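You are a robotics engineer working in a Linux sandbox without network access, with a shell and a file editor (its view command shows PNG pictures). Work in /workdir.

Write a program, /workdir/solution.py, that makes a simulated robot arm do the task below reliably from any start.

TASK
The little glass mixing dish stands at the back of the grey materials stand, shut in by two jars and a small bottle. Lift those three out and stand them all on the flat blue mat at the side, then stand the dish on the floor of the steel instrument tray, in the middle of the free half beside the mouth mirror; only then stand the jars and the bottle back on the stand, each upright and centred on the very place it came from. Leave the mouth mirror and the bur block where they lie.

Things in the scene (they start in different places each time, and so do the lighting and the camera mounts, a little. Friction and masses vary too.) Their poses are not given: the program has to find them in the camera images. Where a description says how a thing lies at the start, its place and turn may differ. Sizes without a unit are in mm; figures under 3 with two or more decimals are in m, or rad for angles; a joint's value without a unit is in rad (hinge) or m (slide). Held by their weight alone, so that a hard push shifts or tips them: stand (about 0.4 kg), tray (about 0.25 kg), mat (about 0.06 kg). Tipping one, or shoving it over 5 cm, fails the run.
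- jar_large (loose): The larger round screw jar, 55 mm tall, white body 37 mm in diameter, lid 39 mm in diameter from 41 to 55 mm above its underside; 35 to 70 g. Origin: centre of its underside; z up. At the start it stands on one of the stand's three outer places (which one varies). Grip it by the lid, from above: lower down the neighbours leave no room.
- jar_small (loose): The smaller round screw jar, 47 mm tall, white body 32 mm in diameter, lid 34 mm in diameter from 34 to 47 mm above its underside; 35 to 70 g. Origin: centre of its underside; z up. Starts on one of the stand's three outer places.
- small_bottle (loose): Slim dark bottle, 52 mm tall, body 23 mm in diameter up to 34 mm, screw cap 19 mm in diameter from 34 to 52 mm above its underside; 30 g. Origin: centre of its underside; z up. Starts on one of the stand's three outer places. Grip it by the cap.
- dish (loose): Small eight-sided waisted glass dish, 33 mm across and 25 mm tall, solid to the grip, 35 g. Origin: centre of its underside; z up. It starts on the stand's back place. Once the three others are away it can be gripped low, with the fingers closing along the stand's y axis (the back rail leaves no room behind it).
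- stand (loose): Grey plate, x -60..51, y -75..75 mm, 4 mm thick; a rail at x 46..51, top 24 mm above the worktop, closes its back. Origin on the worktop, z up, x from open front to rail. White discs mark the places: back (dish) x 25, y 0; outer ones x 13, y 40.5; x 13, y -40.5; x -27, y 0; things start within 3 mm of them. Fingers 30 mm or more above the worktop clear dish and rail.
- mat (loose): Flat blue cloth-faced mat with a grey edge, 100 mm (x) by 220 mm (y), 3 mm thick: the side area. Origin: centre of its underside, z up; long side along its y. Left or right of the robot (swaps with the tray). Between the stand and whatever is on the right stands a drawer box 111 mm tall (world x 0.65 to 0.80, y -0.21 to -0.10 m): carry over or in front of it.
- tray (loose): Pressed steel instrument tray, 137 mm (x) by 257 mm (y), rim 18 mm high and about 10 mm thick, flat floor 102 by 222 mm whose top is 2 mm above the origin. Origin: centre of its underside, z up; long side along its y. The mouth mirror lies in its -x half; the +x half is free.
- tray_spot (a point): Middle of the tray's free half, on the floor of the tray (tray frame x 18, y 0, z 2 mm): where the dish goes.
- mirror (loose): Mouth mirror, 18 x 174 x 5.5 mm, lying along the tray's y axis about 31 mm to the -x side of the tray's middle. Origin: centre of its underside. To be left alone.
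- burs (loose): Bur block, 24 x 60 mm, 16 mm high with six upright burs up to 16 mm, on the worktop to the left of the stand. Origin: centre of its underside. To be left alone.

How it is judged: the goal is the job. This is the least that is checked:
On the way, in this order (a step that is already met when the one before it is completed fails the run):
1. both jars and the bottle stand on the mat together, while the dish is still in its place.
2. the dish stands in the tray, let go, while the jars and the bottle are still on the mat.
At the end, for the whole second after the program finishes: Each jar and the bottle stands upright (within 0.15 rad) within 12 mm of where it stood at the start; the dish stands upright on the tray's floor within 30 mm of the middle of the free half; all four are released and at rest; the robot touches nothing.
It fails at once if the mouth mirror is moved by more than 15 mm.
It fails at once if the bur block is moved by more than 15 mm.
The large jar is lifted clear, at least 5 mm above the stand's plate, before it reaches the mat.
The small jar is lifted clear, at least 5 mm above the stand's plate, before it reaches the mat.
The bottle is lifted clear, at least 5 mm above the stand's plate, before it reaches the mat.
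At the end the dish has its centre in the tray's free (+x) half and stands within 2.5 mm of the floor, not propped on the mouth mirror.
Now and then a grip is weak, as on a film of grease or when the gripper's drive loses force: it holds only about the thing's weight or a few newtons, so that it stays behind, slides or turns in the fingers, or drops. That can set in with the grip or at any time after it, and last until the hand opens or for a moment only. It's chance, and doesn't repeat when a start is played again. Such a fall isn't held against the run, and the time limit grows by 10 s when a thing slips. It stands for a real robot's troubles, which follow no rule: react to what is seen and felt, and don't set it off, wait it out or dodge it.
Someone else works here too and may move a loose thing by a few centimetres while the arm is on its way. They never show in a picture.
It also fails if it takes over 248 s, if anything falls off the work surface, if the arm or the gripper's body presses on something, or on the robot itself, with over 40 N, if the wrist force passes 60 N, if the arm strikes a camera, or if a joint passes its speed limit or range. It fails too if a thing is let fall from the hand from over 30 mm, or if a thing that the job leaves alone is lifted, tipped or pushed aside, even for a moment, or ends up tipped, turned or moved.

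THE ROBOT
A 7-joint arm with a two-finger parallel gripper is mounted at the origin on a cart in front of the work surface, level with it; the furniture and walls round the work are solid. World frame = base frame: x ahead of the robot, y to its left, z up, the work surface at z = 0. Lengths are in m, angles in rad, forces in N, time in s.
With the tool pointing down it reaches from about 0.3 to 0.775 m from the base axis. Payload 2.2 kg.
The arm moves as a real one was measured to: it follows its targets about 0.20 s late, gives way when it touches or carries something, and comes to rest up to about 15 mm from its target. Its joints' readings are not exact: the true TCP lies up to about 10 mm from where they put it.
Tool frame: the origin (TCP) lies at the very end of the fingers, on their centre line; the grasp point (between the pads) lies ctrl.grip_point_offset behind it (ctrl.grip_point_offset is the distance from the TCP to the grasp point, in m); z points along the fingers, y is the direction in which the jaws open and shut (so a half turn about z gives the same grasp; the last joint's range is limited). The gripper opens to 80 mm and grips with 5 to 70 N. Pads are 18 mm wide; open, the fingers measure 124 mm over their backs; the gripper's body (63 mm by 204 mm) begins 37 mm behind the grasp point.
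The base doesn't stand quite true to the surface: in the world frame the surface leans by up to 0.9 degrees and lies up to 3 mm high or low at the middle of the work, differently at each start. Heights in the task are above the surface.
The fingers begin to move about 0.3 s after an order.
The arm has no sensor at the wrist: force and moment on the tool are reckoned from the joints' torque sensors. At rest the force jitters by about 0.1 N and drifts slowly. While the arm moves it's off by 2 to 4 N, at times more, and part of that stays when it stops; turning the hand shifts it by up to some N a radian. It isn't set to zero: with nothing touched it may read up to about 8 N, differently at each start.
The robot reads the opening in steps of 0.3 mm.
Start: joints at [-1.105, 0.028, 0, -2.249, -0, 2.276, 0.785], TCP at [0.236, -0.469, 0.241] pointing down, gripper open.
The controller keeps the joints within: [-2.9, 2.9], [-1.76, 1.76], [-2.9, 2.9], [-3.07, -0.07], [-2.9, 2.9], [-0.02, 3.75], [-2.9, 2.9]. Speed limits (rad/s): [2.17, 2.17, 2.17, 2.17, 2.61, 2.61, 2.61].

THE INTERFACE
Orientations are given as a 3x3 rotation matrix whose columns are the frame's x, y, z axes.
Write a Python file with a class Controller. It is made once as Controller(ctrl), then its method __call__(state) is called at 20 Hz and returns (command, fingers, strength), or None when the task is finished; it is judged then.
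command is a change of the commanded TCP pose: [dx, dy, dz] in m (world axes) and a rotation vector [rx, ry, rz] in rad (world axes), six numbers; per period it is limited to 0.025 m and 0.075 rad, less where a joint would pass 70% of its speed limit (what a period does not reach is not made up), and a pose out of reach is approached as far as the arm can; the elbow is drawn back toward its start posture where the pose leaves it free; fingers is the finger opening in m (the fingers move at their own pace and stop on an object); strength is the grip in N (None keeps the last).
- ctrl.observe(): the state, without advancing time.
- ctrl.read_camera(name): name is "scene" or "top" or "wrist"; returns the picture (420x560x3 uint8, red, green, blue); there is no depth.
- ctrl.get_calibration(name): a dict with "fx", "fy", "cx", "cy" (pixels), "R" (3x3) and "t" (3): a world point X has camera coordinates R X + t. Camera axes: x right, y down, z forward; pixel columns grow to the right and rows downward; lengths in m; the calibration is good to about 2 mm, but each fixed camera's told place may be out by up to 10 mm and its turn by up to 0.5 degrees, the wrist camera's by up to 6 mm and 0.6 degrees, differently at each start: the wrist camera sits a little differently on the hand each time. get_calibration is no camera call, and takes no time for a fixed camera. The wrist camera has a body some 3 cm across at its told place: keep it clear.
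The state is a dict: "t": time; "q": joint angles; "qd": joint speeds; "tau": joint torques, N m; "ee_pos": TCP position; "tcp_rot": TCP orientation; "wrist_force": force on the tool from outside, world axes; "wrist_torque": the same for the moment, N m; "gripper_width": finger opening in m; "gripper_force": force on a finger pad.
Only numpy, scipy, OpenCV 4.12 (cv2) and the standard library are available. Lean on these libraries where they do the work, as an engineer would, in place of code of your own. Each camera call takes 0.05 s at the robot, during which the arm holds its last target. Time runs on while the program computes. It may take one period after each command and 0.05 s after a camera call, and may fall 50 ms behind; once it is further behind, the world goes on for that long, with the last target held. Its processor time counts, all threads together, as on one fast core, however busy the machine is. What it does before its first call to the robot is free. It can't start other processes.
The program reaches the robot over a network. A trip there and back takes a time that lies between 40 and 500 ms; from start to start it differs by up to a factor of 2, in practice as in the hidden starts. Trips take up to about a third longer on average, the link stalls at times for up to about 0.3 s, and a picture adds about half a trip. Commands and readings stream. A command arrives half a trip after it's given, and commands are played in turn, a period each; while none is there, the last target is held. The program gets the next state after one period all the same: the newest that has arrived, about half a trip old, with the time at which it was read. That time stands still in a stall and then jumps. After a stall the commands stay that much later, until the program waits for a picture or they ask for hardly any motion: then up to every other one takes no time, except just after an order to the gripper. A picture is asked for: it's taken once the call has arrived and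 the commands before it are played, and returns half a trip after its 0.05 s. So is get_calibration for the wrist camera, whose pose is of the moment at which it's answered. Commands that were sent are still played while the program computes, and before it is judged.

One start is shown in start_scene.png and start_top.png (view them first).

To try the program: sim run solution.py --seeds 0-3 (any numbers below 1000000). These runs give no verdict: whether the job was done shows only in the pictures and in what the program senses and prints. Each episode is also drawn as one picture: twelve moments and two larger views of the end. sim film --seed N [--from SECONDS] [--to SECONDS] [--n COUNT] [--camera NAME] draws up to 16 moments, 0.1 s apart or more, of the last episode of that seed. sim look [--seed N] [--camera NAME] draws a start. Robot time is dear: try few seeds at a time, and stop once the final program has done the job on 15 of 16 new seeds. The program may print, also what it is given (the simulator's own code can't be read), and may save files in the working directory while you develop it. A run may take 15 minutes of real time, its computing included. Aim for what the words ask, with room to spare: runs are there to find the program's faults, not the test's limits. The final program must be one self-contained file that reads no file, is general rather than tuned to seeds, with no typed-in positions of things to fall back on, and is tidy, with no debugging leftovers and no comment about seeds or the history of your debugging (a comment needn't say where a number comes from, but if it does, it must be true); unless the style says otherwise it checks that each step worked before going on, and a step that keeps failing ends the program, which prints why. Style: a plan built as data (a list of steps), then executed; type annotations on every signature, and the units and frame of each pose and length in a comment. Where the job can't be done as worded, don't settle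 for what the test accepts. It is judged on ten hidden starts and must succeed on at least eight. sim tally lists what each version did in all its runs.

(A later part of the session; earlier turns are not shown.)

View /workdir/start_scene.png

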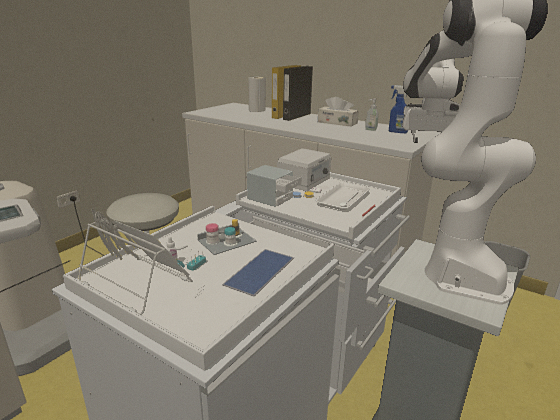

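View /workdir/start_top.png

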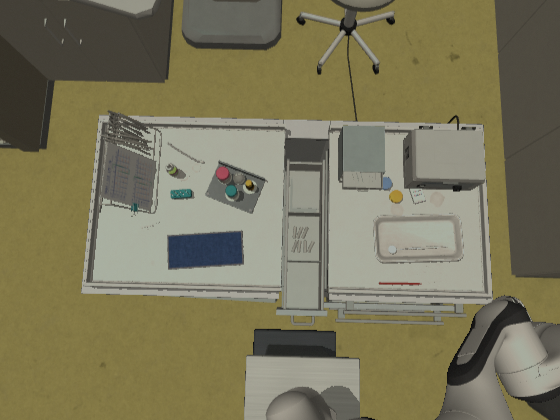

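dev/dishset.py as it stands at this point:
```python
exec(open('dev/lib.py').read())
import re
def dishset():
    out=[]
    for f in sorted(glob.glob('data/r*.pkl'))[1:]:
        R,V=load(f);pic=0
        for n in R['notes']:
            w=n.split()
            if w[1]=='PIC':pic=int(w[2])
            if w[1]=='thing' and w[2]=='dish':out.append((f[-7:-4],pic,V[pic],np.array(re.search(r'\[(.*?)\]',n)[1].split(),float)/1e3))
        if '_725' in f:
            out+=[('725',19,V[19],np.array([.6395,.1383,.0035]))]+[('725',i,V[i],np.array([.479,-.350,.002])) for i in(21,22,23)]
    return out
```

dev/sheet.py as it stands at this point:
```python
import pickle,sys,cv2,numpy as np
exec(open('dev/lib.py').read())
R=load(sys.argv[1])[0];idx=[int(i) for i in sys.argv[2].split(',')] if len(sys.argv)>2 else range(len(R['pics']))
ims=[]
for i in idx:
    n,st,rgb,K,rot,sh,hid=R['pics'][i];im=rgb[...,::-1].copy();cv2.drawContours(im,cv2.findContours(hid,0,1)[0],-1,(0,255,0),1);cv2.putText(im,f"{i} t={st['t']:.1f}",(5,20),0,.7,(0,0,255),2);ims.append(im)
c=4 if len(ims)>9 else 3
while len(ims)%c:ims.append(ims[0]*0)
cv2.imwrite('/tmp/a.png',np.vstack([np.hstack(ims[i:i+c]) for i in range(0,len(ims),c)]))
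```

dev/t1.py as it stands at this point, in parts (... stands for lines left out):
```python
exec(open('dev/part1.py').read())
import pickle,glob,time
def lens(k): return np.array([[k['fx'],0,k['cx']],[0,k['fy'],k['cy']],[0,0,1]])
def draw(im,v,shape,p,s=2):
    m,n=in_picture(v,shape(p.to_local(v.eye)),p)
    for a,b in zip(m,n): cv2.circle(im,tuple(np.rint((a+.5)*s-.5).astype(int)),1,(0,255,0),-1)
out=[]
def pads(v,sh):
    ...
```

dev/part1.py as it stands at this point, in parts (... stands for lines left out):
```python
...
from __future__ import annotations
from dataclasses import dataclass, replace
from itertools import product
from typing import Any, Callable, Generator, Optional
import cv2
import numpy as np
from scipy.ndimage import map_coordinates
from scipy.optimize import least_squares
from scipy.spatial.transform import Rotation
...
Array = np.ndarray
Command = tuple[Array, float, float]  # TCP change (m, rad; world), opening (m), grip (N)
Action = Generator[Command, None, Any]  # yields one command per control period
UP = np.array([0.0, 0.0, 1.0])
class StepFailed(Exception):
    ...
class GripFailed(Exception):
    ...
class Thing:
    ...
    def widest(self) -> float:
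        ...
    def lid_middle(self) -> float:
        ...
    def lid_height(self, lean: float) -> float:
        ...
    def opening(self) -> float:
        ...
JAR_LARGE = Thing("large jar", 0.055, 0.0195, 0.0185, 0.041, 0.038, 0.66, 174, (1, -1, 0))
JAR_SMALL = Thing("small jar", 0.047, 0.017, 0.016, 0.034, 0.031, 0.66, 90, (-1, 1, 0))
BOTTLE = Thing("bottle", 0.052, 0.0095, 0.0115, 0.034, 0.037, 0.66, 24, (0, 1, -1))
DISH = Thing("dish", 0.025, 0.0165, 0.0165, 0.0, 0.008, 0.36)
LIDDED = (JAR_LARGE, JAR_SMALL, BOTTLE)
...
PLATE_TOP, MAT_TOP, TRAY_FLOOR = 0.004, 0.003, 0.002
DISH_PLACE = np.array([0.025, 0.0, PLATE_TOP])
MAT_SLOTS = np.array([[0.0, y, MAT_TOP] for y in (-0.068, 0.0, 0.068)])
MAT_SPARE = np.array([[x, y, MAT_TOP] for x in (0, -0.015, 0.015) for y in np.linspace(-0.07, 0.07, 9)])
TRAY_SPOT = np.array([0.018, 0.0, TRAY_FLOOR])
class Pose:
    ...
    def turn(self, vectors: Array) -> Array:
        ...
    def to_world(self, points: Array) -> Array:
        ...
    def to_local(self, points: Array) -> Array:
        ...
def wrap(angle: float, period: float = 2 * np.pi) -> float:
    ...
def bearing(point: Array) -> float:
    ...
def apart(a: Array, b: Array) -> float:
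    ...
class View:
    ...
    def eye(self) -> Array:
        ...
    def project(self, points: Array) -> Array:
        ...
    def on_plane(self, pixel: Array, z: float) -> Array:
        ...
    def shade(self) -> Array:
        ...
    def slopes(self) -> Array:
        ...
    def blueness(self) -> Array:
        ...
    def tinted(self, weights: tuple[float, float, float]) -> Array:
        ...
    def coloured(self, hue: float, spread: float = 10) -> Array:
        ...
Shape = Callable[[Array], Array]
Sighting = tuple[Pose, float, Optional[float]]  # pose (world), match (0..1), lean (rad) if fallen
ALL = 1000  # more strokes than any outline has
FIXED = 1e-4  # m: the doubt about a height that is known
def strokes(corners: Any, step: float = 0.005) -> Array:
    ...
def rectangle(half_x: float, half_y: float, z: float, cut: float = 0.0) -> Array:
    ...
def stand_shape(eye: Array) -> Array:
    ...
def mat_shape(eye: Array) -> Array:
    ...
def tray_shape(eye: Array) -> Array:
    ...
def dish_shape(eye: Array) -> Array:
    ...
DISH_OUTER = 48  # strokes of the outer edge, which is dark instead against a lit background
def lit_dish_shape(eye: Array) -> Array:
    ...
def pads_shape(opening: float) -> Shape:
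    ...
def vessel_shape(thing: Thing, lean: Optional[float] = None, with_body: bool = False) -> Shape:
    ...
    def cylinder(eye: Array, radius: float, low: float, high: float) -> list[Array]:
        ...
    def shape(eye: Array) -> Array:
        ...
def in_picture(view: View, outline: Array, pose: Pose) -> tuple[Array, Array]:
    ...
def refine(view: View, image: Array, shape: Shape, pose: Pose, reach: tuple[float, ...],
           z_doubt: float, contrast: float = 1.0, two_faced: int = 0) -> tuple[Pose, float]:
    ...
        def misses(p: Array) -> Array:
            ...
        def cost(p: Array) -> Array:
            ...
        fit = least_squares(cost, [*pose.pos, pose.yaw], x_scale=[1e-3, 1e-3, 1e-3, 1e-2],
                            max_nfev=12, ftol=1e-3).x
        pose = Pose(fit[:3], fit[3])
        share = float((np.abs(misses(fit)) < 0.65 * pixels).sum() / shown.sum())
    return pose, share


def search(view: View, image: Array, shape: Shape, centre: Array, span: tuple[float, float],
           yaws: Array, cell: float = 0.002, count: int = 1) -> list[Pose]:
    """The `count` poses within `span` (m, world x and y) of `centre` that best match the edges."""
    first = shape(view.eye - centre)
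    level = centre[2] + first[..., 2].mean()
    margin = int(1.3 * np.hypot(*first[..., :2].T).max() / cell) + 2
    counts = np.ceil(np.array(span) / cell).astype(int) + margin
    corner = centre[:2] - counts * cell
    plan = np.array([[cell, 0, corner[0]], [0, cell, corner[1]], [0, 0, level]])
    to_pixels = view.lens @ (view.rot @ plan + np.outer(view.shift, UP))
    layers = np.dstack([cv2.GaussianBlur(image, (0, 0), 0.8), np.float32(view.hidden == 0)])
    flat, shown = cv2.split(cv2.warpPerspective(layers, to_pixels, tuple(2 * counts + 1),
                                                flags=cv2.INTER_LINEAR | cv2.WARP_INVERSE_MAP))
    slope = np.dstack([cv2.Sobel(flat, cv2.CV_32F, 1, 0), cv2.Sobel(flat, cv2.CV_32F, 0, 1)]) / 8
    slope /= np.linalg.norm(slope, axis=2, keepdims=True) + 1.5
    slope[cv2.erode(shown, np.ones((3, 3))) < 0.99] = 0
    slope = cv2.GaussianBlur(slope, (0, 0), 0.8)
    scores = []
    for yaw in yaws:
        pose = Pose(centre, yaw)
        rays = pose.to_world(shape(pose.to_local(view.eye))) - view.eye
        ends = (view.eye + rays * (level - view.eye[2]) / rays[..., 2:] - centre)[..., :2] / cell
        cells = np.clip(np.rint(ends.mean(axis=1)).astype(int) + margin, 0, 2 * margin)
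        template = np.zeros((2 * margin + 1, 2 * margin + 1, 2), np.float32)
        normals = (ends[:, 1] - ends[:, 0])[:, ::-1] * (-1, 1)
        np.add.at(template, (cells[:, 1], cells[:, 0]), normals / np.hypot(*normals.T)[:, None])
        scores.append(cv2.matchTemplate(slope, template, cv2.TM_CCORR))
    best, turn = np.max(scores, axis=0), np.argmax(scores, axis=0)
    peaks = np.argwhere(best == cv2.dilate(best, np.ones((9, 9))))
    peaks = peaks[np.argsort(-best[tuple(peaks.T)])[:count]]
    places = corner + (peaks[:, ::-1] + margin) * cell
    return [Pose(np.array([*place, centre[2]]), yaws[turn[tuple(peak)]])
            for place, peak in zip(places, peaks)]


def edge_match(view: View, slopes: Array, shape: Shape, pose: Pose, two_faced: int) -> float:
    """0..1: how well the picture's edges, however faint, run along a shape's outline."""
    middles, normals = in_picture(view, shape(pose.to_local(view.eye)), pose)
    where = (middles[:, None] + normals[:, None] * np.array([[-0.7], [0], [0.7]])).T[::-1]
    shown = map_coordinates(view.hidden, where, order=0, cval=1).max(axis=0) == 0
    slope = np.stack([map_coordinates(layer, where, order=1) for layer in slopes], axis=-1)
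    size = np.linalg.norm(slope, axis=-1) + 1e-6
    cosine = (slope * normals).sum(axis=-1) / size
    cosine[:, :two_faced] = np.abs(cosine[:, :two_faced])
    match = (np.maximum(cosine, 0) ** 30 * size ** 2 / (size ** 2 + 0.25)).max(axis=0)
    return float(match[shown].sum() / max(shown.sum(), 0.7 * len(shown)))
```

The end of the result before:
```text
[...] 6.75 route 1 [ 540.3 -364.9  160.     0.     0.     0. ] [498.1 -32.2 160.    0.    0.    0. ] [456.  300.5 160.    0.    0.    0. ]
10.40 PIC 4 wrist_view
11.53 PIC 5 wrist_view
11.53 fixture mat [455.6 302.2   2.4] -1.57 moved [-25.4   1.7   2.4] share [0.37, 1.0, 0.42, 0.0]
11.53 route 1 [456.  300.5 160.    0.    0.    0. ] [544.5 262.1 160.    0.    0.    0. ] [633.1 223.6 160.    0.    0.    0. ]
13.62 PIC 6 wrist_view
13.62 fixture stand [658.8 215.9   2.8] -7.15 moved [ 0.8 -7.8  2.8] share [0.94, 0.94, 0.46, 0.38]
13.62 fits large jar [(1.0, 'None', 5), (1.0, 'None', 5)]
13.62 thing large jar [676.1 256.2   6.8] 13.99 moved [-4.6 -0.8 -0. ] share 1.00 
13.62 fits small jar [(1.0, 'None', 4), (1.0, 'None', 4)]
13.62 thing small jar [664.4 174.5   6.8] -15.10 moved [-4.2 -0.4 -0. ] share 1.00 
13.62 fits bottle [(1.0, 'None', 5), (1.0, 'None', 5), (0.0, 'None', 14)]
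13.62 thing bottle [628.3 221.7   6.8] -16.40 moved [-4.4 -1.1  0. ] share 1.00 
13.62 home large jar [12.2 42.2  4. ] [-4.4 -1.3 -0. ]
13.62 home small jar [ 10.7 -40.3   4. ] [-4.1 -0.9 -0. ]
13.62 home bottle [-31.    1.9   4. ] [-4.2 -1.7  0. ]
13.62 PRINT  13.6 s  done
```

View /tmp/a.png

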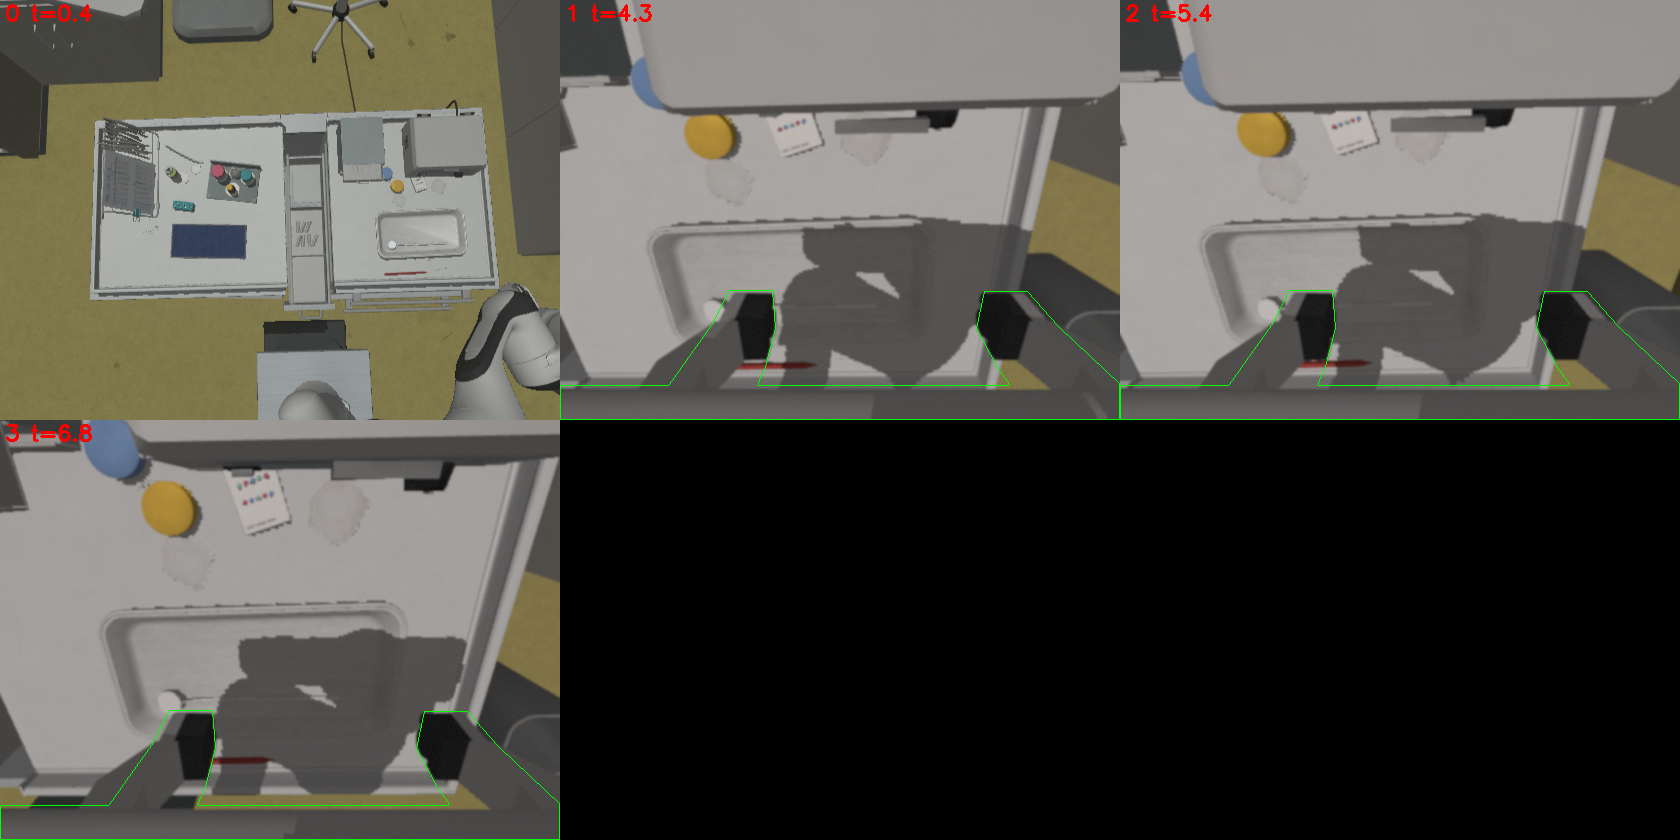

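```bash
cd /workdir && cat dev/t9.py; ls pics | head -80 | tr '\n' ' '; grep -h "fixture tray" data/r*.txt | cut -c1-140 | awk '{print $NF,$(NF-1),$(NF-2),$(NF-3),$1}' | head -80
```

```text
exec(open('dev/lib.py').read())
def note(*a):pass
# top detection on the stored looks (calibration of another start: errors of a few cm are expected)
R,V=load('data/r2145616_699.pkl')
for f in sorted(glob.glob('looks/t*.png'))+[f'pics/look_{i}.png' for i in range(1,9)]:
    v=replace(V[0],rgb=cv2.imread(f)[...,::-1].copy());L=[]
    def note(*a):L.append((a[1],round(a[3]),round(a[4],2)))
    try:
        sc=Scene(v);print(f[-7:],L,np.round(sc.fixtures[STAND].pos[:2],2),[np.round(h[:2]*1e3).astype(int).tolist() for h in sc.homes.values()],[np.round(b.pose.pos[:2],2).tolist() for b in sc.burs])
    except StepFailed as e:print(f,L,e)
film_11_10.png film_11_11.png film_11_12.png film_11_13.png film_13_11.png film_13_12.png film_15_14.png film_15_15.png film_17_15.png film_17_16.png film_19_16.png film_19_17.png film_1_4.png film_23_100.png film_23_101.png film_23_102.png film_23_103.png film_24_102.png film_3_4.png film_3_5.png film_4_5.png film_5_4.png film_7_0.png film_7_1.png look_1.png look_2.png look_3.png look_4.png look_5.png look_6.png look_7.png look_8.png look_9.png part_0_12.png part_1_12.png part_2_15.png part_3_102.png 0.75] [0.64, share 7.7] 9.28
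0.59] [0.57, share -0.8] 101.21
0.69] [0.74, share 0.1] 111.68
0.75] [0.25, share 6.1] 4.49
0.57] [0.57, share -0.1] 84.03
0.56] [0.58, share -0.3] 91.52
0.69] [0.35, share 3.2] 4.44
0.54] [0.54, share 0.2] 69.77
0.78] [0.78, share 0.2] 75.58
0.62] [0.59, share -1.5] 4.65
0.28] [0.35, share 0.2] 69.24
0.47] [0.48, share 0.1] 75.22
0.82] [0.79, share 1.5] 4.90
0.75] [0.75, share 0.4] 74.00
0.87] [0.86, share -0.5] 80.32
0.87] [0.45, share 0.3] 5.83
0.68] [0.68, share 1.3] 70.67
0.89] [0.89, share ] 76.49
0.93] [0.93, share -1.4] 133.94
0.87] [0.82, share -1.5] 5.68
0.5] [0.49, share 0.4] 67.14
0.9] [0.9, share 5.5] 69.52
0.76] [0.76, share 0.3] 71.65
0.83] [0.84, share -0.2] 77.40
0.87] [0.87, share 0.1] 132.82
0.84] [0.71, share 0.5] 5.29
0.68] [0.69, share ] 77.96
0.81] [0.81, share 0.7] 83.76
0.84] [0.84, share -1.2] 141.47
0.53] 0.56, 0.82, [0.72, 4.93
0.5] 0.33, 0.75, [0.75, 9.84
0.47] 0.33, 0.88, [0.9, 10.11
0.47] 0.33, 0.88, [0.89, 10.11
0.5] 0.41, 0.86, [0.9, 4.18
0.51] 0.41, 0.86, [0.9, 4.18
0.42] 0.55, 0.79, [0.94, 9.28
0.4] 0.42, 0.37, [0.25, 5.37
0.32] 0.47, 0.56, [0.46, 6.75
```

```bash
cd /workdir && ls looks | head -5; time (for s in 102 $(seq 200 247); do p=$(sim look --seed $s --camera top | grep -o '/workdir[^ ]*png'); mv $p looks/t$s.png; done); ls looks | wc -l; python3 dev/t9.py | cut -c1-190
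```

```text
t10.png
t11.png
t12.png
t13.png
t14.png
97
t10.png [('stand', -13, 0.99), ('mat', -1, 1.0), ('tray', 7, 0.77)] [0.66 0.18] [[-24, -2], [15, -42], [15, 43]] [[0.59, 0.38]]
102.png [('stand', -6, 1.0), ('mat', -1, 1.0), ('tray', 4, 0.88)] [0.66 0.21] [[16, 44], [14, -38], [-27, 5]] [[0.59, 0.36]]
t11.png [('stand', -9, 1.0), ('mat', 1, 1.0), ('tray', -4, 0.93)] [0.6  0.15] [[16, 40], [19, -39], [-22, 4]] [[0.6, 0.36]]
t12.png [('stand', -15, 0.99), ('mat', -1, 1.0), ('tray', -8, 0.63)] [0.63 0.22] [[14, 40], [17, -41], [-22, 5]] [[0.63, 0.37]]
t13.png [('stand', -9, 1.0), ('mat', 6, 1.0), ('tray', -7, 0.97)] [0.68 0.2 ] [[14, 43], [9, -44], [-26, 5]] [[0.61, 0.34]]
t14.png [('stand', 16, 1.0), ('mat', -6, 1.0), ('tray', 5, 0.88)] [0.65 0.2 ] [[-23, 0], [16, -39], [15, 43]] [[0.57, 0.34]]
t15.png [('stand', -18, 1.0), ('mat', 6, 1.0), ('tray', -2, 0.94)] [0.64 0.22] [[18, 40], [-23, 2], [14, -36]] [[0.61, 0.38]]
t16.png [('stand', -6, 0.97), ('mat', 3, 1.0), ('tray', 5, 0.66)] [0.67 0.17] [[-24, 1], [17, 42], [16, -37]] [[0.64, 0.35]]
t17.png [('stand', -5, 0.95), ('mat', 3, 1.0), ('tray', 3, 0.98)] [0.67 0.15] [[-25, -1], [18, 42], [15, -42]] [[0.62, 0.39]]
t18.png [('stand', -16, 1.0), ('mat', 5, 1.0), ('tray', 1, 0.7)] [0.65 0.17] [[-24, 3], [16, 43], [13, -36]] [[0.61, 0.34]]
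t19.png [('stand', -17, 1.0), ('mat', 0, 1.0), ('tray', 2, 0.56)] [0.63 0.24] [[14, -39], [-26, 2], [13, 44]] [[0.59, 0.39]]
t20.png [('stand', 6, 1.0), ('mat', 9, 1.0), ('tray', -8, 0.64)] [0.68 0.19] [[9, 37], [10, -43], [-28, -1]] [[0.6, 0.37]]
200.png [('stand', -14, 1.0), ('mat', -6, 1.0), ('tray', -4, 0.92)] [0.65 0.2 ] [[17, 41], [-25, 2], [15, -38]] [[0.56, 0.39]]
201.png [('stand', 2, 0.96), ('mat', -1, 0.75), ('tray', -1, 0.73)] [0.61 0.22] [[-25, -2], [15, -41], [14, 43]] [[0.58, 0.37]]
202.png [('stand', 7, 1.0), ('mat', 5, 1.0), ('tray', 6, 0.69)] [0.67 0.21] [[15, -40], [-24, 0], [18, 43]] [[0.64, 0.4]]
203.png [('stand', -12, 0.78), ('mat', -7, 1.0), ('tray', -1, 0.45)] [0.64 0.21] [[11, -40], [-28, 0], [14, 42]] [[0.58, 0.36]]
204.png [('stand', 1, 0.85), ('mat', 1, 1.0), ('tray', 4, 0.7)] [0.66 0.22] [[15, 40], [18, -38], [-25, 0]] [[0.63, 0.38]]
205.png [('stand', -12, 0.9), ('mat', 2, 1.0), ('tray', 0, 0.51)] [0.67 0.15] [[-28, 1], [12, -39], [13, 45]] [[0.62, 0.37]]
206.png [('stand', -7, 0.97), ('mat', 8, 1.0), ('tray', 7, 0.69)] [0.64 0.25] [[-23, -3], [15, -42], [13, 43]] [[0.59, 0.39]]
207.png [('stand', 4, 0.97), ('mat', 2, 1.0), ('tray', -2, 0.53)] [0.63 0.16] [[-24, 0], [17, 38], [3, -55]] [[0.6, 0.38]]
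208.png [('stand', 1, 1.0), ('mat', 6, 1.0), ('tray', 5, 0.58)] [0.68 0.21] [[13, 43], [14, -41], [-25, 3]] [[0.59, 0.36]]
209.png [('stand', -19, 1.0), ('mat', 8, 1.0), ('tray', 5, 0.9)] [0.63 0.18] [[15, -41], [-23, 0], [14, 47]] [[0.6, 0.34]]
t21.png [('stand', -18, 1.0), ('mat', 2, 1.0), ('tray', -8, 0.59)] [0.61 0.24] [[-23, -1], [14, -39], [14, 45]] [[0.61, 0.38]]
210.png [('stand', 6, 1.0), ('mat', 8, 1.0), ('tray', 0, 0.77)] [0.66 0.2 ] [[15, -39], [17, 40], [-26, 4]] [[0.61, 0.4]]
211.png [('stand', 5, 0.98), ('mat', -6, 1.0), ('tray', -1, 0.44)] [0.68 0.18] [[16, 37], [-25, -3], [17, -38]] [[0.58, 0.37]]
212.png [('stand', 11, 0.99), ('mat', 8, 1.0), ('tray', 2, 0.51)] [0.68 0.17] [[16, -41], [15, 38], [-28, 1]] [[0.62, 0.34]]
213.png [('stand', -4, 0.99), ('mat', 5, 1.0), ('tray', -7, 0.94)] [0.66 0.17] [[-23, 0], [15, -39], [8, 51]] [[0.61, 0.37]]
214.png [('stand', 17, 1.0), ('mat', -4, 1.0), ('tray', -7, 0.93)] [0.64 0.19] [[15, -40], [-23, 1], [15, 43]] [[0.57, 0.36]]
215.png [('stand', 13, 0.97), ('mat', -6, 1.0), ('tray', 1, 0.97)] [0.68 0.15] [[-26, -1], [14, -40], [17, 45]] [[0.49, 0.56]]
216.png [('stand', 3, 0.99), ('mat', -2, 1.0), ('tray', 0, 0.62)] [0.67 0.21] [[15, -39], [-25, 0], [15, 46]] [[0.65, 0.35]]
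217.png [('stand', 7, 1.0), ('mat', 4, 1.0), ('tray', 4, 0.73)] [0.69 0.21] [[-27, 0], [18, 41], [5, -51]] [[0.57, 0.38]]
218.png [('stand', 7, 0.98), ('mat', 1, 1.0), ('tray', -2, 0.5)] [0.66 0.19] [[17, -40], [18, 42], [-22, 3]] [[0.57, 0.36]]
219.png [('stand', 20, 0.98), ('mat', -8, 1.0), ('tray', -4, 0.45)] [0.65 0.18] [[16, 37], [-26, 0], [12, -41]] [[0.63, 0.4]]
t22.png [('stand', 5, 0.91), ('mat', -9, 1.0), ('tray', 4, 0.75)] [0.62 0.15] [[14, -40], [14, 40], [-26, 1]] [[0.6, 0.38]]
220.png [('stand', 18, 1.0), ('mat', -3, 1.0), ('tray', 1, 0.47)] [0.64 0.15] [[15, -40], [15, 41], [-25, 3]] [[0.61, 0.37]]
221.png [('stand', 8, 1.0), ('mat', 9, 0.76), ('tray', -4, 0.6)] [0.66 0.19] [[13, -41], [14, 39], [-25, 0]] [[0.59, 0.37]]
222.png [('stand', 15, 1.0), ('mat', -7, 1.0), ('tray', -1, 0.62)] [0.67 0.19] [[14, 40], [15, -39], [-23, 4]] [[0.63, 0.37]]
223.png [('stand', -7, 0.86), ('mat', 8, 1.0), ('tray', 4, 0.66)] [0.65 0.21] [[17, 39], [-24, -2], [14, -51]] [[0.6, 0.35]]
224.png [('stand', -15, 1.0), ('mat', 8, 1.0), ('tray', 8, 0.49)] [0.63 0.15] [[17, 40], [20, -40], [-22, 5]] [[0.59, 0.33]]
225.png [('stand', -11, 1.0), ('mat', -8, 1.0), ('tray', 4, 0.69)] [0.65 0.22] [[17, -38], [15, 41], [-27, 6]] [[0.6, 0.38]]
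226.png [('stand', 13, 1.0), ('mat', 1, 1.0), ('tray', -8, 0.63)] [0.66 0.2 ] [[-28, 0], [16, -41], [12, 42]] [[0.62, 0.35]]
227.png [('stand', -4, 1.0), ('mat', 8, 1.0), ('tray', 8, 0.63)] [0.62 0.25] [[16, 40], [-24, 1], [17, -36]] [[0.55, 0.39]]
228.png [('stand', -10, 0.99), ('mat', -3, 1.0), ('tray', 9, 0.67)] [0.67 0.17] [[15, 40], [17, -38], [-30, -3]] [[0.59, 0.33]]
229.png [('stand', -7, 1.0), ('mat', -7, 1.0), ('tray', -2, 0.84)] [0.65 0.22] [[17, 42], [13, -42], [-27, 0]] [[0.6, 0.37]]
t23.png [('stand', -17, 0.98), ('mat', -4, 1.0), ('tray', -7, 0.57)] [0.66 0.23] [[14, 40], [-25, 0], [14, -38]] [[0.6, 0.41]]
230.png [('stand', 20, 1.0), ('mat', -7, 1.0), ('tray', -1, 0.63)] [0.68 0.19] [[13, -42], [14, 41], [-37, -9]] [[0.61, 0.36]]
231.png [('stand', -3, 1.0), ('mat', 7, 1.0), ('tray', -6, 0.52)] [0.62 0.25] [[-24, -3], [16, -42], [14, 44]] [[0.56, 0.4]]
232.png [('stand', -10, 0.99), ('mat', 4, 1.0), ('tray', -3, 0.66)] [0.64 0.2 ] [[15, 42], [16, -38], [-26, 3]] [[0.61, 0.37]]
233.png [('stand', -2, 0.94), ('mat', 7, 1.0), ('tray', 1, 0.6)] [0.63 0.23] [[-28, 0], [13, 40], [11, -44]] [[0.74, 0.27]]
234.png [('stand', -7, 0.76), ('mat', 8, 1.0), ('tray', -5, 0.58)] [0.64 0.19] [[-26, -1], [15, 42], [15, -39]] [[0.6, 0.37]]
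235.png [('stand', -18, 1.0), ('mat', -1, 1.0), ('tray', -4, 0.57)] [0.63 0.16] [[13, 42], [16, -39], [-26, 3]] [[0.61, 0.37]]
236.png [('stand', 11, 0.96), ('mat', -1, 1.0), ('tray', 5, 0.66)] [0.63 0.23] [[15, 39], [16, -39], [-24, 3]] [[0.44, 0.47]]
237.png [('stand', 11, 1.0), ('mat', -9, 1.0), ('tray', -5, 0.97)] [0.62 0.16] [[16, 39], [16, -41], [-26, 3]] [[0.6, 0.41]]
238.png [('stand', 3, 1.0), ('mat', -4, 1.0), ('tray', -3, 0.93)] [0.63 0.22] [[17, 43], [-24, 1], [15, -37]] [[0.59, 0.38]]
239.png [('stand', -5, 1.0), ('mat', -9, 1.0), ('tray', -9, 0.71)] [0.63 0.23] [[-24, 0], [16, 39], [22, -38]] [[0.49, 0.49]]
t24.png [('stand', 0, 1.0), ('mat', -2, 1.0), ('tray', 0, 0.58)] [0.69 0.19] [[15, -40], [-24, 2], [15, 47]] [[0.61, 0.38]]
240.png [('stand', -2, 1.0), ('mat', -2, 1.0), ('tray', 5, 0.9)] [0.66 0.12] [[17, 41], [-23, 0], [-4, -54]] [[0.58, 0.38]]
241.png [('stand', -3, 0.99), ('mat', 2, 1.0), ('tray', -1, 0.64)] [0.65 0.18] [[18, -41], [-25, 0], [17, 44]] [[0.57, 0.37]]
242.png [('stand', -14, 1.0), ('mat', -2, 1.0), ('tray', 4, 0.57)] [0.67 0.17] [[16, 43], [-23, 1], [12, -37]] [[0.63, 0.36]]
243.png [('stand', 16, 0.97), ('mat', 6, 0.75), ('tray', -1, 0.65)] [0.64 0.18] [[18, 40], [-23, -2], [17, -37]] [[0.58, 0.36]]
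244.png [('stand', 5, 0.93), ('mat', -3, 1.0), ('tray', -6, 0.46)] [0.68 0.18] [[-21, 2], [17, 40], [18, -37]] [[0.6, 0.35]]
245.png [('stand', -14, 1.0), ('mat', -1, 1.0), ('tray', -2, 0.62)] [0.67 0.17] [[-24, 3], [14, -38], [14, 45]] [[0.62, 0.36]]
246.png [('stand', 8, 1.0), ('mat', -5, 1.0), ('tray', 8, 0.9)] [0.63 0.18] [[-25, 3], [14, -42], [15, 44]] [[0.61, 0.37]]
247.png [('stand', 3, 1.0), ('mat', -1, 1.0), ('tray', 5, 0.82)] [0.67 0.18] [[-22, 0], [15, -43], [17, 40]] [[0.57, 0.37]]
t25.png [('stand', -6, 0.94), ('mat', 6, 1.0), ('tray', -2, 0.62)] [0.64 0.15] [[-24, 0], [18, -42], [17, 41]] [[0.57, 0.38]]
t26.png [('stand', 9, 0.98), ('mat', -3, 1.0), ('tray', -6, 0.59)] [0.63 0.16] [[16, -40], [-23, 2], [13, 51]] [[0.63, 0.36]]
t27.png [('stand', -8, 0.98), ('mat', -7, 1.0), ('tray', -6, 0.73)] [0.67 0.2 ] [[-23, -3], [10, 44], [13, -37]] [[0.61, 0.4]]
t28.png [('stand', -18, 1.0), ('mat', 7, 1.0), ('tray', 9, 0.95)] [0.66 0.2 ] [[15, 43], [17, -40], [-24, 3]] [[0.59, 0.37]]
t29.png [('stand', -10, 1.0), ('mat', 2, 1.0), ('tray', -2, 0.69)] [0.62 0.21] [[14, -42], [-26, 5], [15, 44]] [[0.59, 0.35]]
t30.png [('stand', 3, 1.0), ('mat', 1, 1.0), ('tray', -2, 0.55)] [0.69 0.19] [[15, 39], [16, -41], [-24, 0]] [[0.65, 0.33]]
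t31.png [('stand', -2, 0.89), ('mat', 8, 1.0), ('tray', -6, 0.75)] [0.66 0.15] [[16, 40], [-22, 0], [15, -40]] [[0.62, 0.38]]
t32.png [('stand', -7, 0.99), ('mat', 1, 1.0), ('tray', 3, 0.85)] [0.63 0.31] [[17, 40], [-22, -2], [14, -40]] [[0.74, 0.26]]
t33.png [('stand', -9, 0.97), ('mat', -7, 1.0), ('tray', -1, 0.45)] [0.61 0.2 ] [[-25, 2], [15, 39], [13, -37]] [[0.56, 0.35]]
k_1.png [('stand', 19, 1.0), ('mat', 2, 1.0), ('tray', -1, 0.97)] [0.66 0.3 ] [[15, -43], [16, 40], [-31, -8]] [[0.51, 0.55]]
k_2.png [('stand', -15, 1.0), ('mat', -4, 1.0), ('tray', -5, 0.69)] [0.68 0.18] [[-25, 3], [15, 42], [16, -36]] [[0.63, 0.35]]
k_3.png [('stand', 4, 1.0), ('mat', 1, 1.0), ('tray', -5, 0.72)] [0.63 0.18] [[-24, 0], [15, -39], [14, 44]] [[0.58, 0.36]]
k_4.png [('stand', -16, 0.99), ('mat', 1, 1.0), ('tray', -4, 0.85)] [0.63 0.2 ] [[17, 43], [-29, 12], [-10, -46]] [[0.53, 0.39]]
k_5.png [('stand', 5, 0.97), ('mat', 8, 1.0), ('tray', 2, 0.69)] [0.68 0.18] [[-26, -1], [15, 40], [17, -37]] [[0.62, 0.36]]
k_6.png [('stand', -6, 0.97), ('mat', 5, 1.0), ('tray', -4, 0.7)] [0.69 0.21] [[-25, -1], [18, 42], [7, -44]] [[0.62, 0.39]]
k_7.png [('stand', -10, 0.99), ('mat', -3, 1.0), ('tray', 6, 0.82)] [0.67 0.21] [[-27, -1], [16, 41], [18, -38]] [[0.63, 0.38]]
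k_8.png [('stand', 13, 1.0), ('mat', -3, 1.0), ('tray', 0, 0.8)] [0.63 0.25] [[15, 41], [17, -40], [-24, 2]] [[0.61, 0.39]]

real	1m30.135s
user	0m1.317s
sys	0m0.337s
```

```bash
cd /workdir && cat > dev/t18.py <<'E'
exec(open('dev/lib.py').read())
R,V=load('data/r2145616_699.pkl')
views=[(f[-7:-4],replace(V[0],rgb=cv2.imread(f)[...,::-1].copy())) for f in sorted(glob.glob('looks/t*.png'))]
views+=[('r'+f[-7:-4],load(f)[1][0]) for f in sorted(glob.glob('data/r*.pkl'))]
pickle.dump([(n,v.__dict__) for n,v in views],open('/tmp/tops.pkl','wb'))
tiles=[]
for n,v in views:
    p=Scene.from_top(v,TRAY);c=v.project(p.pos).astype(int)
    im=cv2.resize(cv2.getRectSubPix(v.rgb,(112,72),tuple(map(float,c))),None,fx=1.5,fy=1.5,interpolation=cv2.INTER_CUBIC)
    cv2.putText(im,f'{n} {p.pos[0]:.2f} {p.pos[1]:.2f}',(2,10),0,.4,(255,0,0));tiles.append(im)
while len(tiles)%10:tiles.append(tiles[0]*0)
cv2.imwrite('/tmp/a.png',np.vstack([np.hstack(tiles[i:i+10]) for i in range(0,len(tiles),10)])[...,::-1])
E
python3 dev/t18.py
```

View /tmp/a.png

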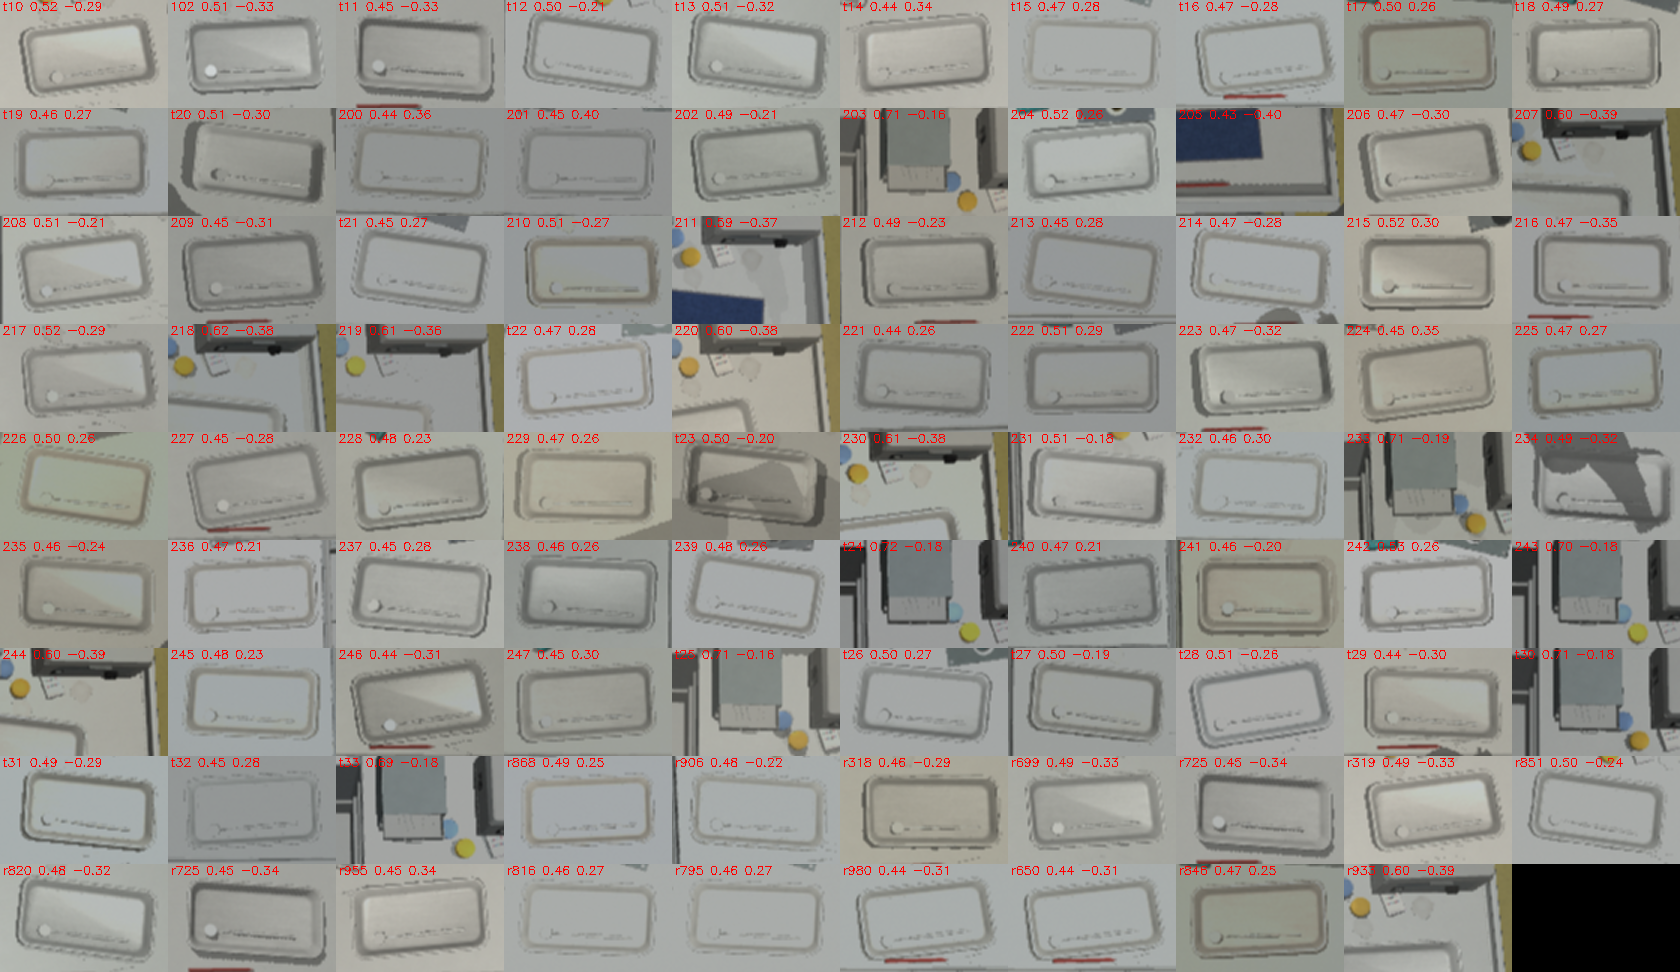

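```bash
cd /workdir && cat > dev/t19.py <<'E'
exec(open('dev/lib.py').read())
views=[(n,View(**d)) for n,d in pickle.load(open('/tmp/tops.pkl','rb'))]
src=open('dev/part1.py').read();src=src[src.index('def search('):src.index('def edge_match')]
for soft in(1.5,.5,.25):
  exec(src.replace('+ 1.5',f'+ {soft}'))
  rank=[];gap=[];tm=[]
  for n,v in views:
    t=time.process_time();im=v.shade();sl=v.slopes()
    C=search(v,im,tray_shape,WORK_CENTRE,WORK_SPAN,np.radians(np.arange(-60,61,4)),.003,10)
    F=[refine(v,im,tray_shape,c,(3,2),FIXED,.3) for c in C];M=[edge_match(v,sl,tray_shape,p,0) for p,_ in F]
    tm.append(time.process_time()-t)
    b=int(np.argmax(M));p=F[b][0];rank.append(b)
    oth=max(m for (q,_),m in zip(F,M) if apart(q.pos,p.pos)>.012)
    gap.append((round(M[b]-oth,2),round(M[b],2),n,p.pos[:2].round(2).tolist()))
  print(soft,np.bincount(rank),np.mean(tm),sorted(gap)[:10],min(g[1] for g in gap),max(g[1]-g[0] for g in gap))
E
python3 dev/t19.py
```

```text
1.5 [73  9  1  1  2  1  1  0  1] 0.28735033291011236 [(0.02, 0.62, '207', [0.49, -0.3]), (0.04, 0.64, '244', [0.5, -0.25]), (0.05, 0.65, '220', [0.48, -0.24]), (0.06, 0.62, 't25', [0.45, -0.21]), (0.07, 0.67, 't30', [0.5, 0.23]), (0.08, 0.65, '219', [0.51, -0.24]), (0.1, 0.67, '227', [0.45, -0.28]), (0.1, 0.68, '242', [0.53, 0.26]), (0.11, 0.6, 't23', [0.5, -0.2]), (0.11, 0.67, '211', [0.44, 0.27])] 0.6 0.64
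0.5 [79  4  3  2  1] 0.27899114168539285 [(0.03, 0.62, '207', [0.49, -0.3]), (0.04, 0.64, '244', [0.5, -0.25]), (0.05, 0.65, '220', [0.48, -0.24]), (0.06, 0.62, 't25', [0.45, -0.21]), (0.07, 0.65, '219', [0.5, -0.24]), (0.07, 0.67, 't30', [0.5, 0.23]), (0.09, 0.67, '227', [0.45, -0.28]), (0.1, 0.68, '242', [0.53, 0.26]), (0.11, 0.6, 't23', [0.5, -0.2]), (0.11, 0.67, '211', [0.44, 0.27])] 0.6 0.64
0.25 [80  4  2  1  2] 0.28702543532584224 [(0.04, 0.64, '220', [0.48, -0.24]), (0.04, 0.64, '244', [0.5, -0.25]), (0.06, 0.62, 't25', [0.45, -0.21]), (0.07, 0.65, '219', [0.5, -0.24]), (0.07, 0.67, 't30', [0.5, 0.23]), (0.09, 0.67, '227', [0.45, -0.28]), (0.1, 0.68, '242', [0.53, 0.26]), (0.11, 0.6, 't23', [0.5, -0.2]), (0.11, 0.67, '211', [0.44, 0.27]), (0.11, 0.68, 't24', [0.53, -0.26])] 0.6 0.6599999999999999
```

```bash
cd /workdir && cat > dev/t20.py <<'E'
exec(open('dev/lib.py').read())
views=[(n,View(**d)) for n,d in pickle.load(open('/tmp/tops.pkl','rb'))]
A=[];rows=[]
g=np.stack(np.meshgrid(np.arange(-.09,.0901,.001),np.arange(-.15,.1501,.001),[.01],indexing='ij'),-1)[:,:,0]
for n,v in views:
    im=v.shade();sl=v.slopes()
    C=search(v,im,tray_shape,WORK_CENTRE,WORK_SPAN,np.radians(np.arange(-60,61,4)),.003,16)
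    F=[refine(v,im,tray_shape,c,(3,2),FIXED,.3)[0] for c in C];M=[edge_match(v,sl,tray_shape,p,0) for p in F]
    p=F[int(np.argmax(M))];w=map_coordinates(im,v.project(p.to_world(g)).T[::-1],order=1).T;A.append(w-np.median(w))
    rows.append((n,p,[(m,q) for m,q in zip(M,F) if apart(q.pos,p.pos)>.012],max(M)))
pickle.dump([(n,p.pos,p.yaw) for n,p,_,_ in rows],open('/tmp/truth.pkl','wb'))
m=np.median(A,0);cv2.imwrite('/tmp/a.png',cv2.resize(np.clip(150+m*6,0,255),None,fx=3,fy=3)[::-1,::-1])
print(np.round(m[:,100:200].mean(1)[:50],1),np.round(m[:,100:200].mean(1)[::-1][:50],1),np.round(m[90:120].mean(0)[:50],1),np.round(m[90:120].mean(0)[::-1][:50],1),sep='\n')
P=np.array([[*p.pos[:2],p.yaw] for _,p,_,_ in rows]);print(P.min(0),P.max(0),np.abs(P[:,1]).min())
D=sorted([(round(m,2),q.pos[:2].round(2).tolist(),round(np.degrees(q.yaw))) for _,_,o,_ in rows for m,q in o])[::-1];print(D[:40])
ok=lambda q:all(b.distance(q.to_world(np.array([[0,y,0] for y in(-.07,0,.07)]))).min()>0 for b in FURNITURE) and abs(q.pos[1])>GAP+.04
D=sorted([(round(m,2),q.pos[:2].round(2).tolist(),round(np.degrees(q.yaw)),round(t,2)) for _,_,o,t in rows for m,q in o if ok(q)])[::-1];print(D[:30],all(ok(p) for _,p,_,_ in rows))
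E
python3 dev/t20.py
```

View /tmp/a.png

```text
[  1.2   1.2   1.1   1.2   1.2   1.2   1.2   1.1   1.    0.9   0.8   0.7
   0.7   0.7   0.5   0.4   0.3   0.2  -0.9  -5.   -9.2 -12.1 -11.7 -10.5
  -9.2  -8.7  -9.2 -10.8 -13.2 -15.8 -18.4 -21.  -23.5 -25.5 -26.3 -25.
 -22.6 -19.3 -15.7 -11.1  -7.7  -5.5  -3.7  -2.2  -1.2  -0.5  -0.2  -0.
   0.    0. ]
[  0.8   0.8   0.8   0.8   0.8   0.8   0.8   0.8   0.8   0.8   0.7   0.7
   0.7   0.6   0.6   0.5   0.3   0.1  -0.4  -1.5  -3.   -4.3  -5.3  -6.3
  -7.1  -8.2  -9.8 -12.2 -15.3 -19.5 -22.1 -23.6 -24.7 -25.7 -26.  -25.5
 -24.6 -22.3 -18.7 -14.6 -10.7  -6.6  -3.3  -1.2  -0.2   0.2   0.4   0.6
   0.7   0.8]
[  0.6   0.7   0.7   0.7   0.8   0.7   0.6   0.6   0.5   0.5   0.5   0.4
   0.4   0.3   0.3   0.2   0.1  -0.2  -1.9  -5.4  -6.7  -8.5  -9.8  -9.9
 -11.2 -12.6 -15.3 -17.1 -19.9 -22.6 -23.6 -23.2 -24.  -24.7 -24.9 -23.5
 -21.3 -18.5 -14.8 -10.1  -6.1  -3.5  -1.7  -0.4   0.    0.1   0.2   0.3
   0.3   0.3]
[  1.3   1.3   1.3   1.3   1.3   1.3   1.3   1.2   1.    1.1   1.1   1.
   0.9   0.9   0.8   0.5   0.4   0.2  -0.4  -2.   -3.1  -3.8  -4.2  -4.4
  -5.8  -8.9 -12.4 -17.  -20.7 -23.  -24.7 -25.3 -24.4 -24.6 -24.8 -23.1
 -19.4 -16.5 -14.4 -11.3  -7.4  -5.8  -4.4  -2.2  -0.5  -0.    0.    0.1
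   0.2   0.2]
[ 0.43673594 -0.34569284 -0.16030079] [0.52703288 0.39733276 0.155306  ] 0.1823418282863673
[(0.64, [0.63, -0.4], 2), (0.64, [0.6, -0.39], 0), (0.63, [0.42, -0.17], 1), (0.62, [0.7, -0.19], -2), (0.62, [0.69, -0.18], -1), (0.62, [0.65, 0.1], -2), (0.62, [0.65, 0.07], -4), (0.62, [0.46, -0.16], 0), (0.61, [0.72, -0.15], -2), (0.61, [0.7, -0.15], -1), (0.61, [0.4, 0.21], 0), (0.6, [0.72, -0.15], 0), (0.6, [0.71, -0.15], -2), (0.6, [0.71, -0.16], -1), (0.6, [0.71, -0.18], -2), (0.6, [0.71, -0.18], -2), (0.6, [0.7, -0.16], -1), (0.6, [0.7, -0.17], 1), (0.6, [0.7, -0.18], -1), (0.6, [0.69, -0.16], 0), (0.6, [0.6, -0.39], -2), (0.6, [0.48, 0.18], 6), (0.6, [0.45, 0.22], -2), (0.6, [0.42, 0.2], 0), (0.59, [0.71, -0.19], -2), (0.59, [0.7, -0.16], -2), (0.59, [0.7, -0.16], -3), (0.59, [0.69, -0.16], -1), (0.59, [0.69, -0.17], -1), (0.59, [0.69, -0.18], -2), (0.59, [0.68, -0.16], -2), (0.59, [0.68, -0.16], -3), (0.59, [0.68, -0.18], 0), (0.59, [0.59, -0.35], 1), (0.59, [0.39, -0.13], -2), (0.59, [0.38, -0.16], 0), (0.58, [0.73, -0.18], 1), (0.58, [0.72, -0.17], -1), (0.58, [0.71, -0.15], -1), (0.58, [0.71, -0.15], -1)]
[(0.63, [0.42, -0.17], 1, 0.75), (0.62, [0.46, -0.16], 0, 0.8), (0.61, [0.4, 0.21], 0, 0.83), (0.6, [0.48, 0.18], 6, 0.87), (0.6, [0.45, 0.22], -2, 0.92), (0.6, [0.42, 0.2], 0, 0.75), (0.59, [0.39, -0.13], -2, 0.72), (0.59, [0.38, -0.16], 0, 0.85), (0.58, [0.48, 0.19], -2, 0.78), (0.58, [0.43, 0.19], 0, 0.7), (0.58, [0.42, 0.34], 0, 0.89), (0.58, [0.4, -0.39], 0, 0.62), (0.58, [0.39, -0.15], -3, 0.72), (0.58, [0.36, -0.16], -1, 0.78), (0.57, [0.5, 0.19], -4, 0.67), (0.57, [0.49, -0.4], 4, 0.88), (0.57, [0.46, -0.14], 1, 0.8), (0.57, [0.43, -0.17], -1, 0.67), (0.57, [0.41, -0.15], -2, 0.72), (0.57, [0.41, -0.18], -1, 0.68), (0.57, [0.4, -0.15], -1, 0.73), (0.57, [0.39, -0.18], -1, 0.79), (0.57, [0.38, -0.16], -1, 0.64), (0.57, [0.38, -0.19], 0, 0.85), (0.57, [0.37, -0.4], 2, 0.88), (0.56, [0.51, -0.16], -5, 0.81), (0.56, [0.51, -0.36], 0, 0.9), (0.56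, [0.49, -0.18], 1, 0.85), (0.56, [0.47, -0.39], -1, 0.83), (0.56, [0.43, -0.17], -1, 0.73)] True
[ WARN:0@31.799] global loadsave.cpp:1063 imwrite_ Unsupported depth image for selected encoder is fallbacked to CV_8U.
```

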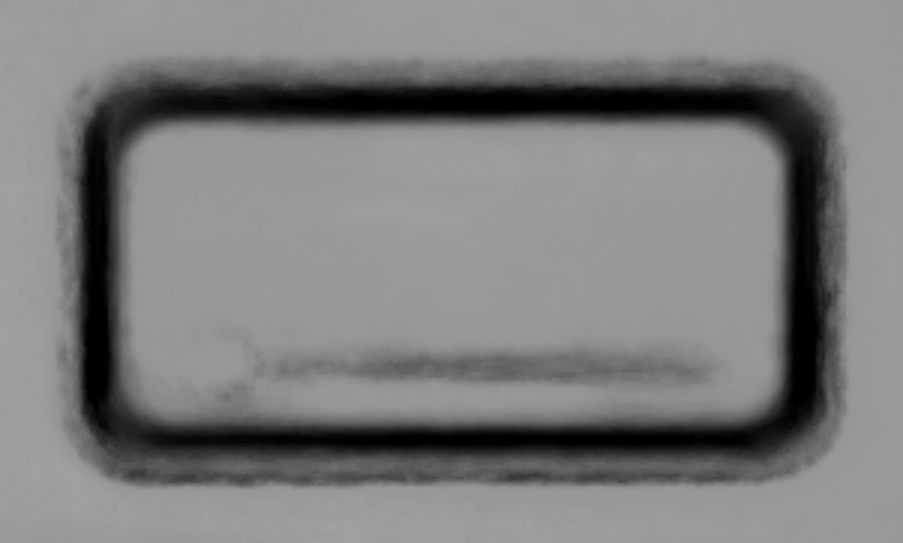

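```bash
cd /workdir && cat > dev/t21.py <<'E'
exec(open('dev/lib.py').read())
views=[(n,View(**d)) for n,d in pickle.load(open('/tmp/tops.pkl','rb'))];truth=pickle.load(open('/tmp/truth.pkl','rb'))
def per(view,slopes,outline,pose,power,soft,off):
    middles, normals = in_picture(view, outline, pose)
    where = (middles[:, None] + normals[:, None] * np.array([[-off], [0], [off]])).T[::-1]
    slope = np.stack([map_coordinates(layer, where, order=1) for layer in slopes], axis=-1)
    size = np.linalg.norm(slope, axis=-1) + 1e-6
    cosine = (slope * normals).sum(axis=-1) / size
    return (np.maximum(cosine, 0) ** power * size ** 2 / (size ** 2 + soft)).max(axis=0)
def corners(hx,hy,z,r):
    out=[]
    for k,(sx,sy) in enumerate(((1,1),(-1,1),(-1,-1),(1,-1))):
        a=np.radians(np.linspace(15,75,6)+90*k);P=np.stack([sx*(hx-r)+r*np.cos(a),sy*(hy-r)+r*np.sin(a),0*a+z],1);out.append(np.stack([P[:-1],P[1:]],1))
    return np.concatenate(out)
inner=lambda e:rectangle(.052,.112,.004,.018)
innerc=lambda e:np.concatenate([inner(e),corners(.052,.112,.004,.018)])
for name,sh in(('both',tray_shape),('inner',inner),('innerc',innerc)):
  res={};ranks=[]
  for (n,v),(_,tp,ty) in zip(views,truth):
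    im=v.shade();sl=v.slopes()
    C=search(v,im,sh,WORK_CENTRE,WORK_SPAN,np.radians(np.arange(-60,61,4)),.003,12)
    F=[refine(v,im,tray_shape,c,(3,2),FIXED,.3)[0] for c in C];T=np.array([apart(p.pos,tp)<.008 for p in F]);ranks.append(int(np.argmax(T)) if T.any() else 20)
    for power,soft,off in((30,.25,.7),(10,1,.7)):
      m=np.array([per(v,sl,innerc(0),p,power,soft,off) for p in F]);sides=m[:,:120].reshape(-1,4,30).mean(2);cs=m[:,120:].mean(1)
      for k,s in dict(mean=sides.mean(1),min=sides.min(1),cs=cs,mix=(sides.min(1)+cs)/2).items():
        far=np.array([apart(p.pos,tp)>.015 for p in F])
        res.setdefault((k,power),[]).append((s[T].max() if T.any() else 0,s[far].max()))
  print(name,np.bincount(ranks))
  for k,r in res.items():r=np.array(r);print('  ',k,'true min',np.sort(r[:,0])[:3].round(2),'false max',np.sort(r[:,1])[-3:].round(2),'gap',(r[:,0]-r[:,1]).min().round(2))
E
python3 dev/t21.py
```

```text
both [73  9  1  1  2  1  1  0  1]
   ('mean', 30) true min [0.52 0.61 0.67] false max [0.68 0.7  0.72] gap -0.12
   ('min', 30) true min [0. 0. 0.] false max [0.35 0.46 0.5 ] gap -0.31
   ('cs', 30) true min [0.11 0.13 0.16] false max [0.28 0.3  0.3 ] gap -0.16
   ('mix', 30) true min [0.17 0.2  0.2 ] false max [0.25 0.27 0.28] gap -0.01
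   ('mean', 10) true min [0.53 0.68 0.7 ] false max [0.74 0.76 0.77] gap -0.13
   ('min', 10) true min [0. 0. 0.] false max [0.4  0.55 0.57] gap -0.36
   ('cs', 10) true min [0.25 0.29 0.32] false max [0.4  0.41 0.42] gap -0.1
   ('mix', 10) true min [0.23 0.24 0.25] false max [0.33 0.35 0.37] gap -0.08
inner [72  9  0  1  0  0  0  1  0  0  0  0  0  0  0  0  0  0  0  0  6]
   ('mean', 30) true min [0. 0. 0.] false max [0.72 0.73 0.73] gap -0.71
   ('min', 30) true min [0. 0. 0.] false max [0.38 0.45 0.5 ] gap -0.31
   ('cs', 30) true min [0. 0. 0.] false max [0.36 0.36 0.37] gap -0.24
   ('mix', 30) true min [0. 0. 0.] false max [0.24 0.27 0.29] gap -0.18
   ('mean', 10) true min [0. 0. 0.] false max [0.75 0.76 0.77] gap -0.74
   ('min', 10) true min [0. 0. 0.] false max [0.43 0.55 0.57] gap -0.4
   ('cs', 10) true min [0. 0. 0.] false max [0.44 0.47 0.49] gap -0.39
   ('mix', 10) true min [0. 0. 0.] false max [0.34 0.35 0.37] gap -0.32
innerc [74  6  2  0  0  0  0  0  1  0  0  0  0  0  0  0  0  0  0  0  6]
   ('mean', 30) true min [0. 0. 0.] false max [0.72 0.73 0.73] gap -0.71
   ('min', 30) true min [0. 0. 0.] false max [0.38 0.45 0.5 ] gap -0.31
   ('cs', 30) true min [0. 0. 0.] false max [0.36 0.37 0.4 ] gap -0.28
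   ('mix', 30) true min [0. 0. 0.] false max [0.24 0.27 0.29] gap -0.18
   ('mean', 10) true min [0. 0. 0.] false max [0.75 0.76 0.77] gap -0.74
   ('min', 10) true min [0. 0. 0.] false max [0.43 0.55 0.57] gap -0.4
   ('cs', 10) true min [0. 0. 0.] false max [0.47 0.49 0.52] gap -0.39
   ('mix', 10) true min [0. 0. 0.] false max [0.34 0.35 0.37] gap -0.32
```

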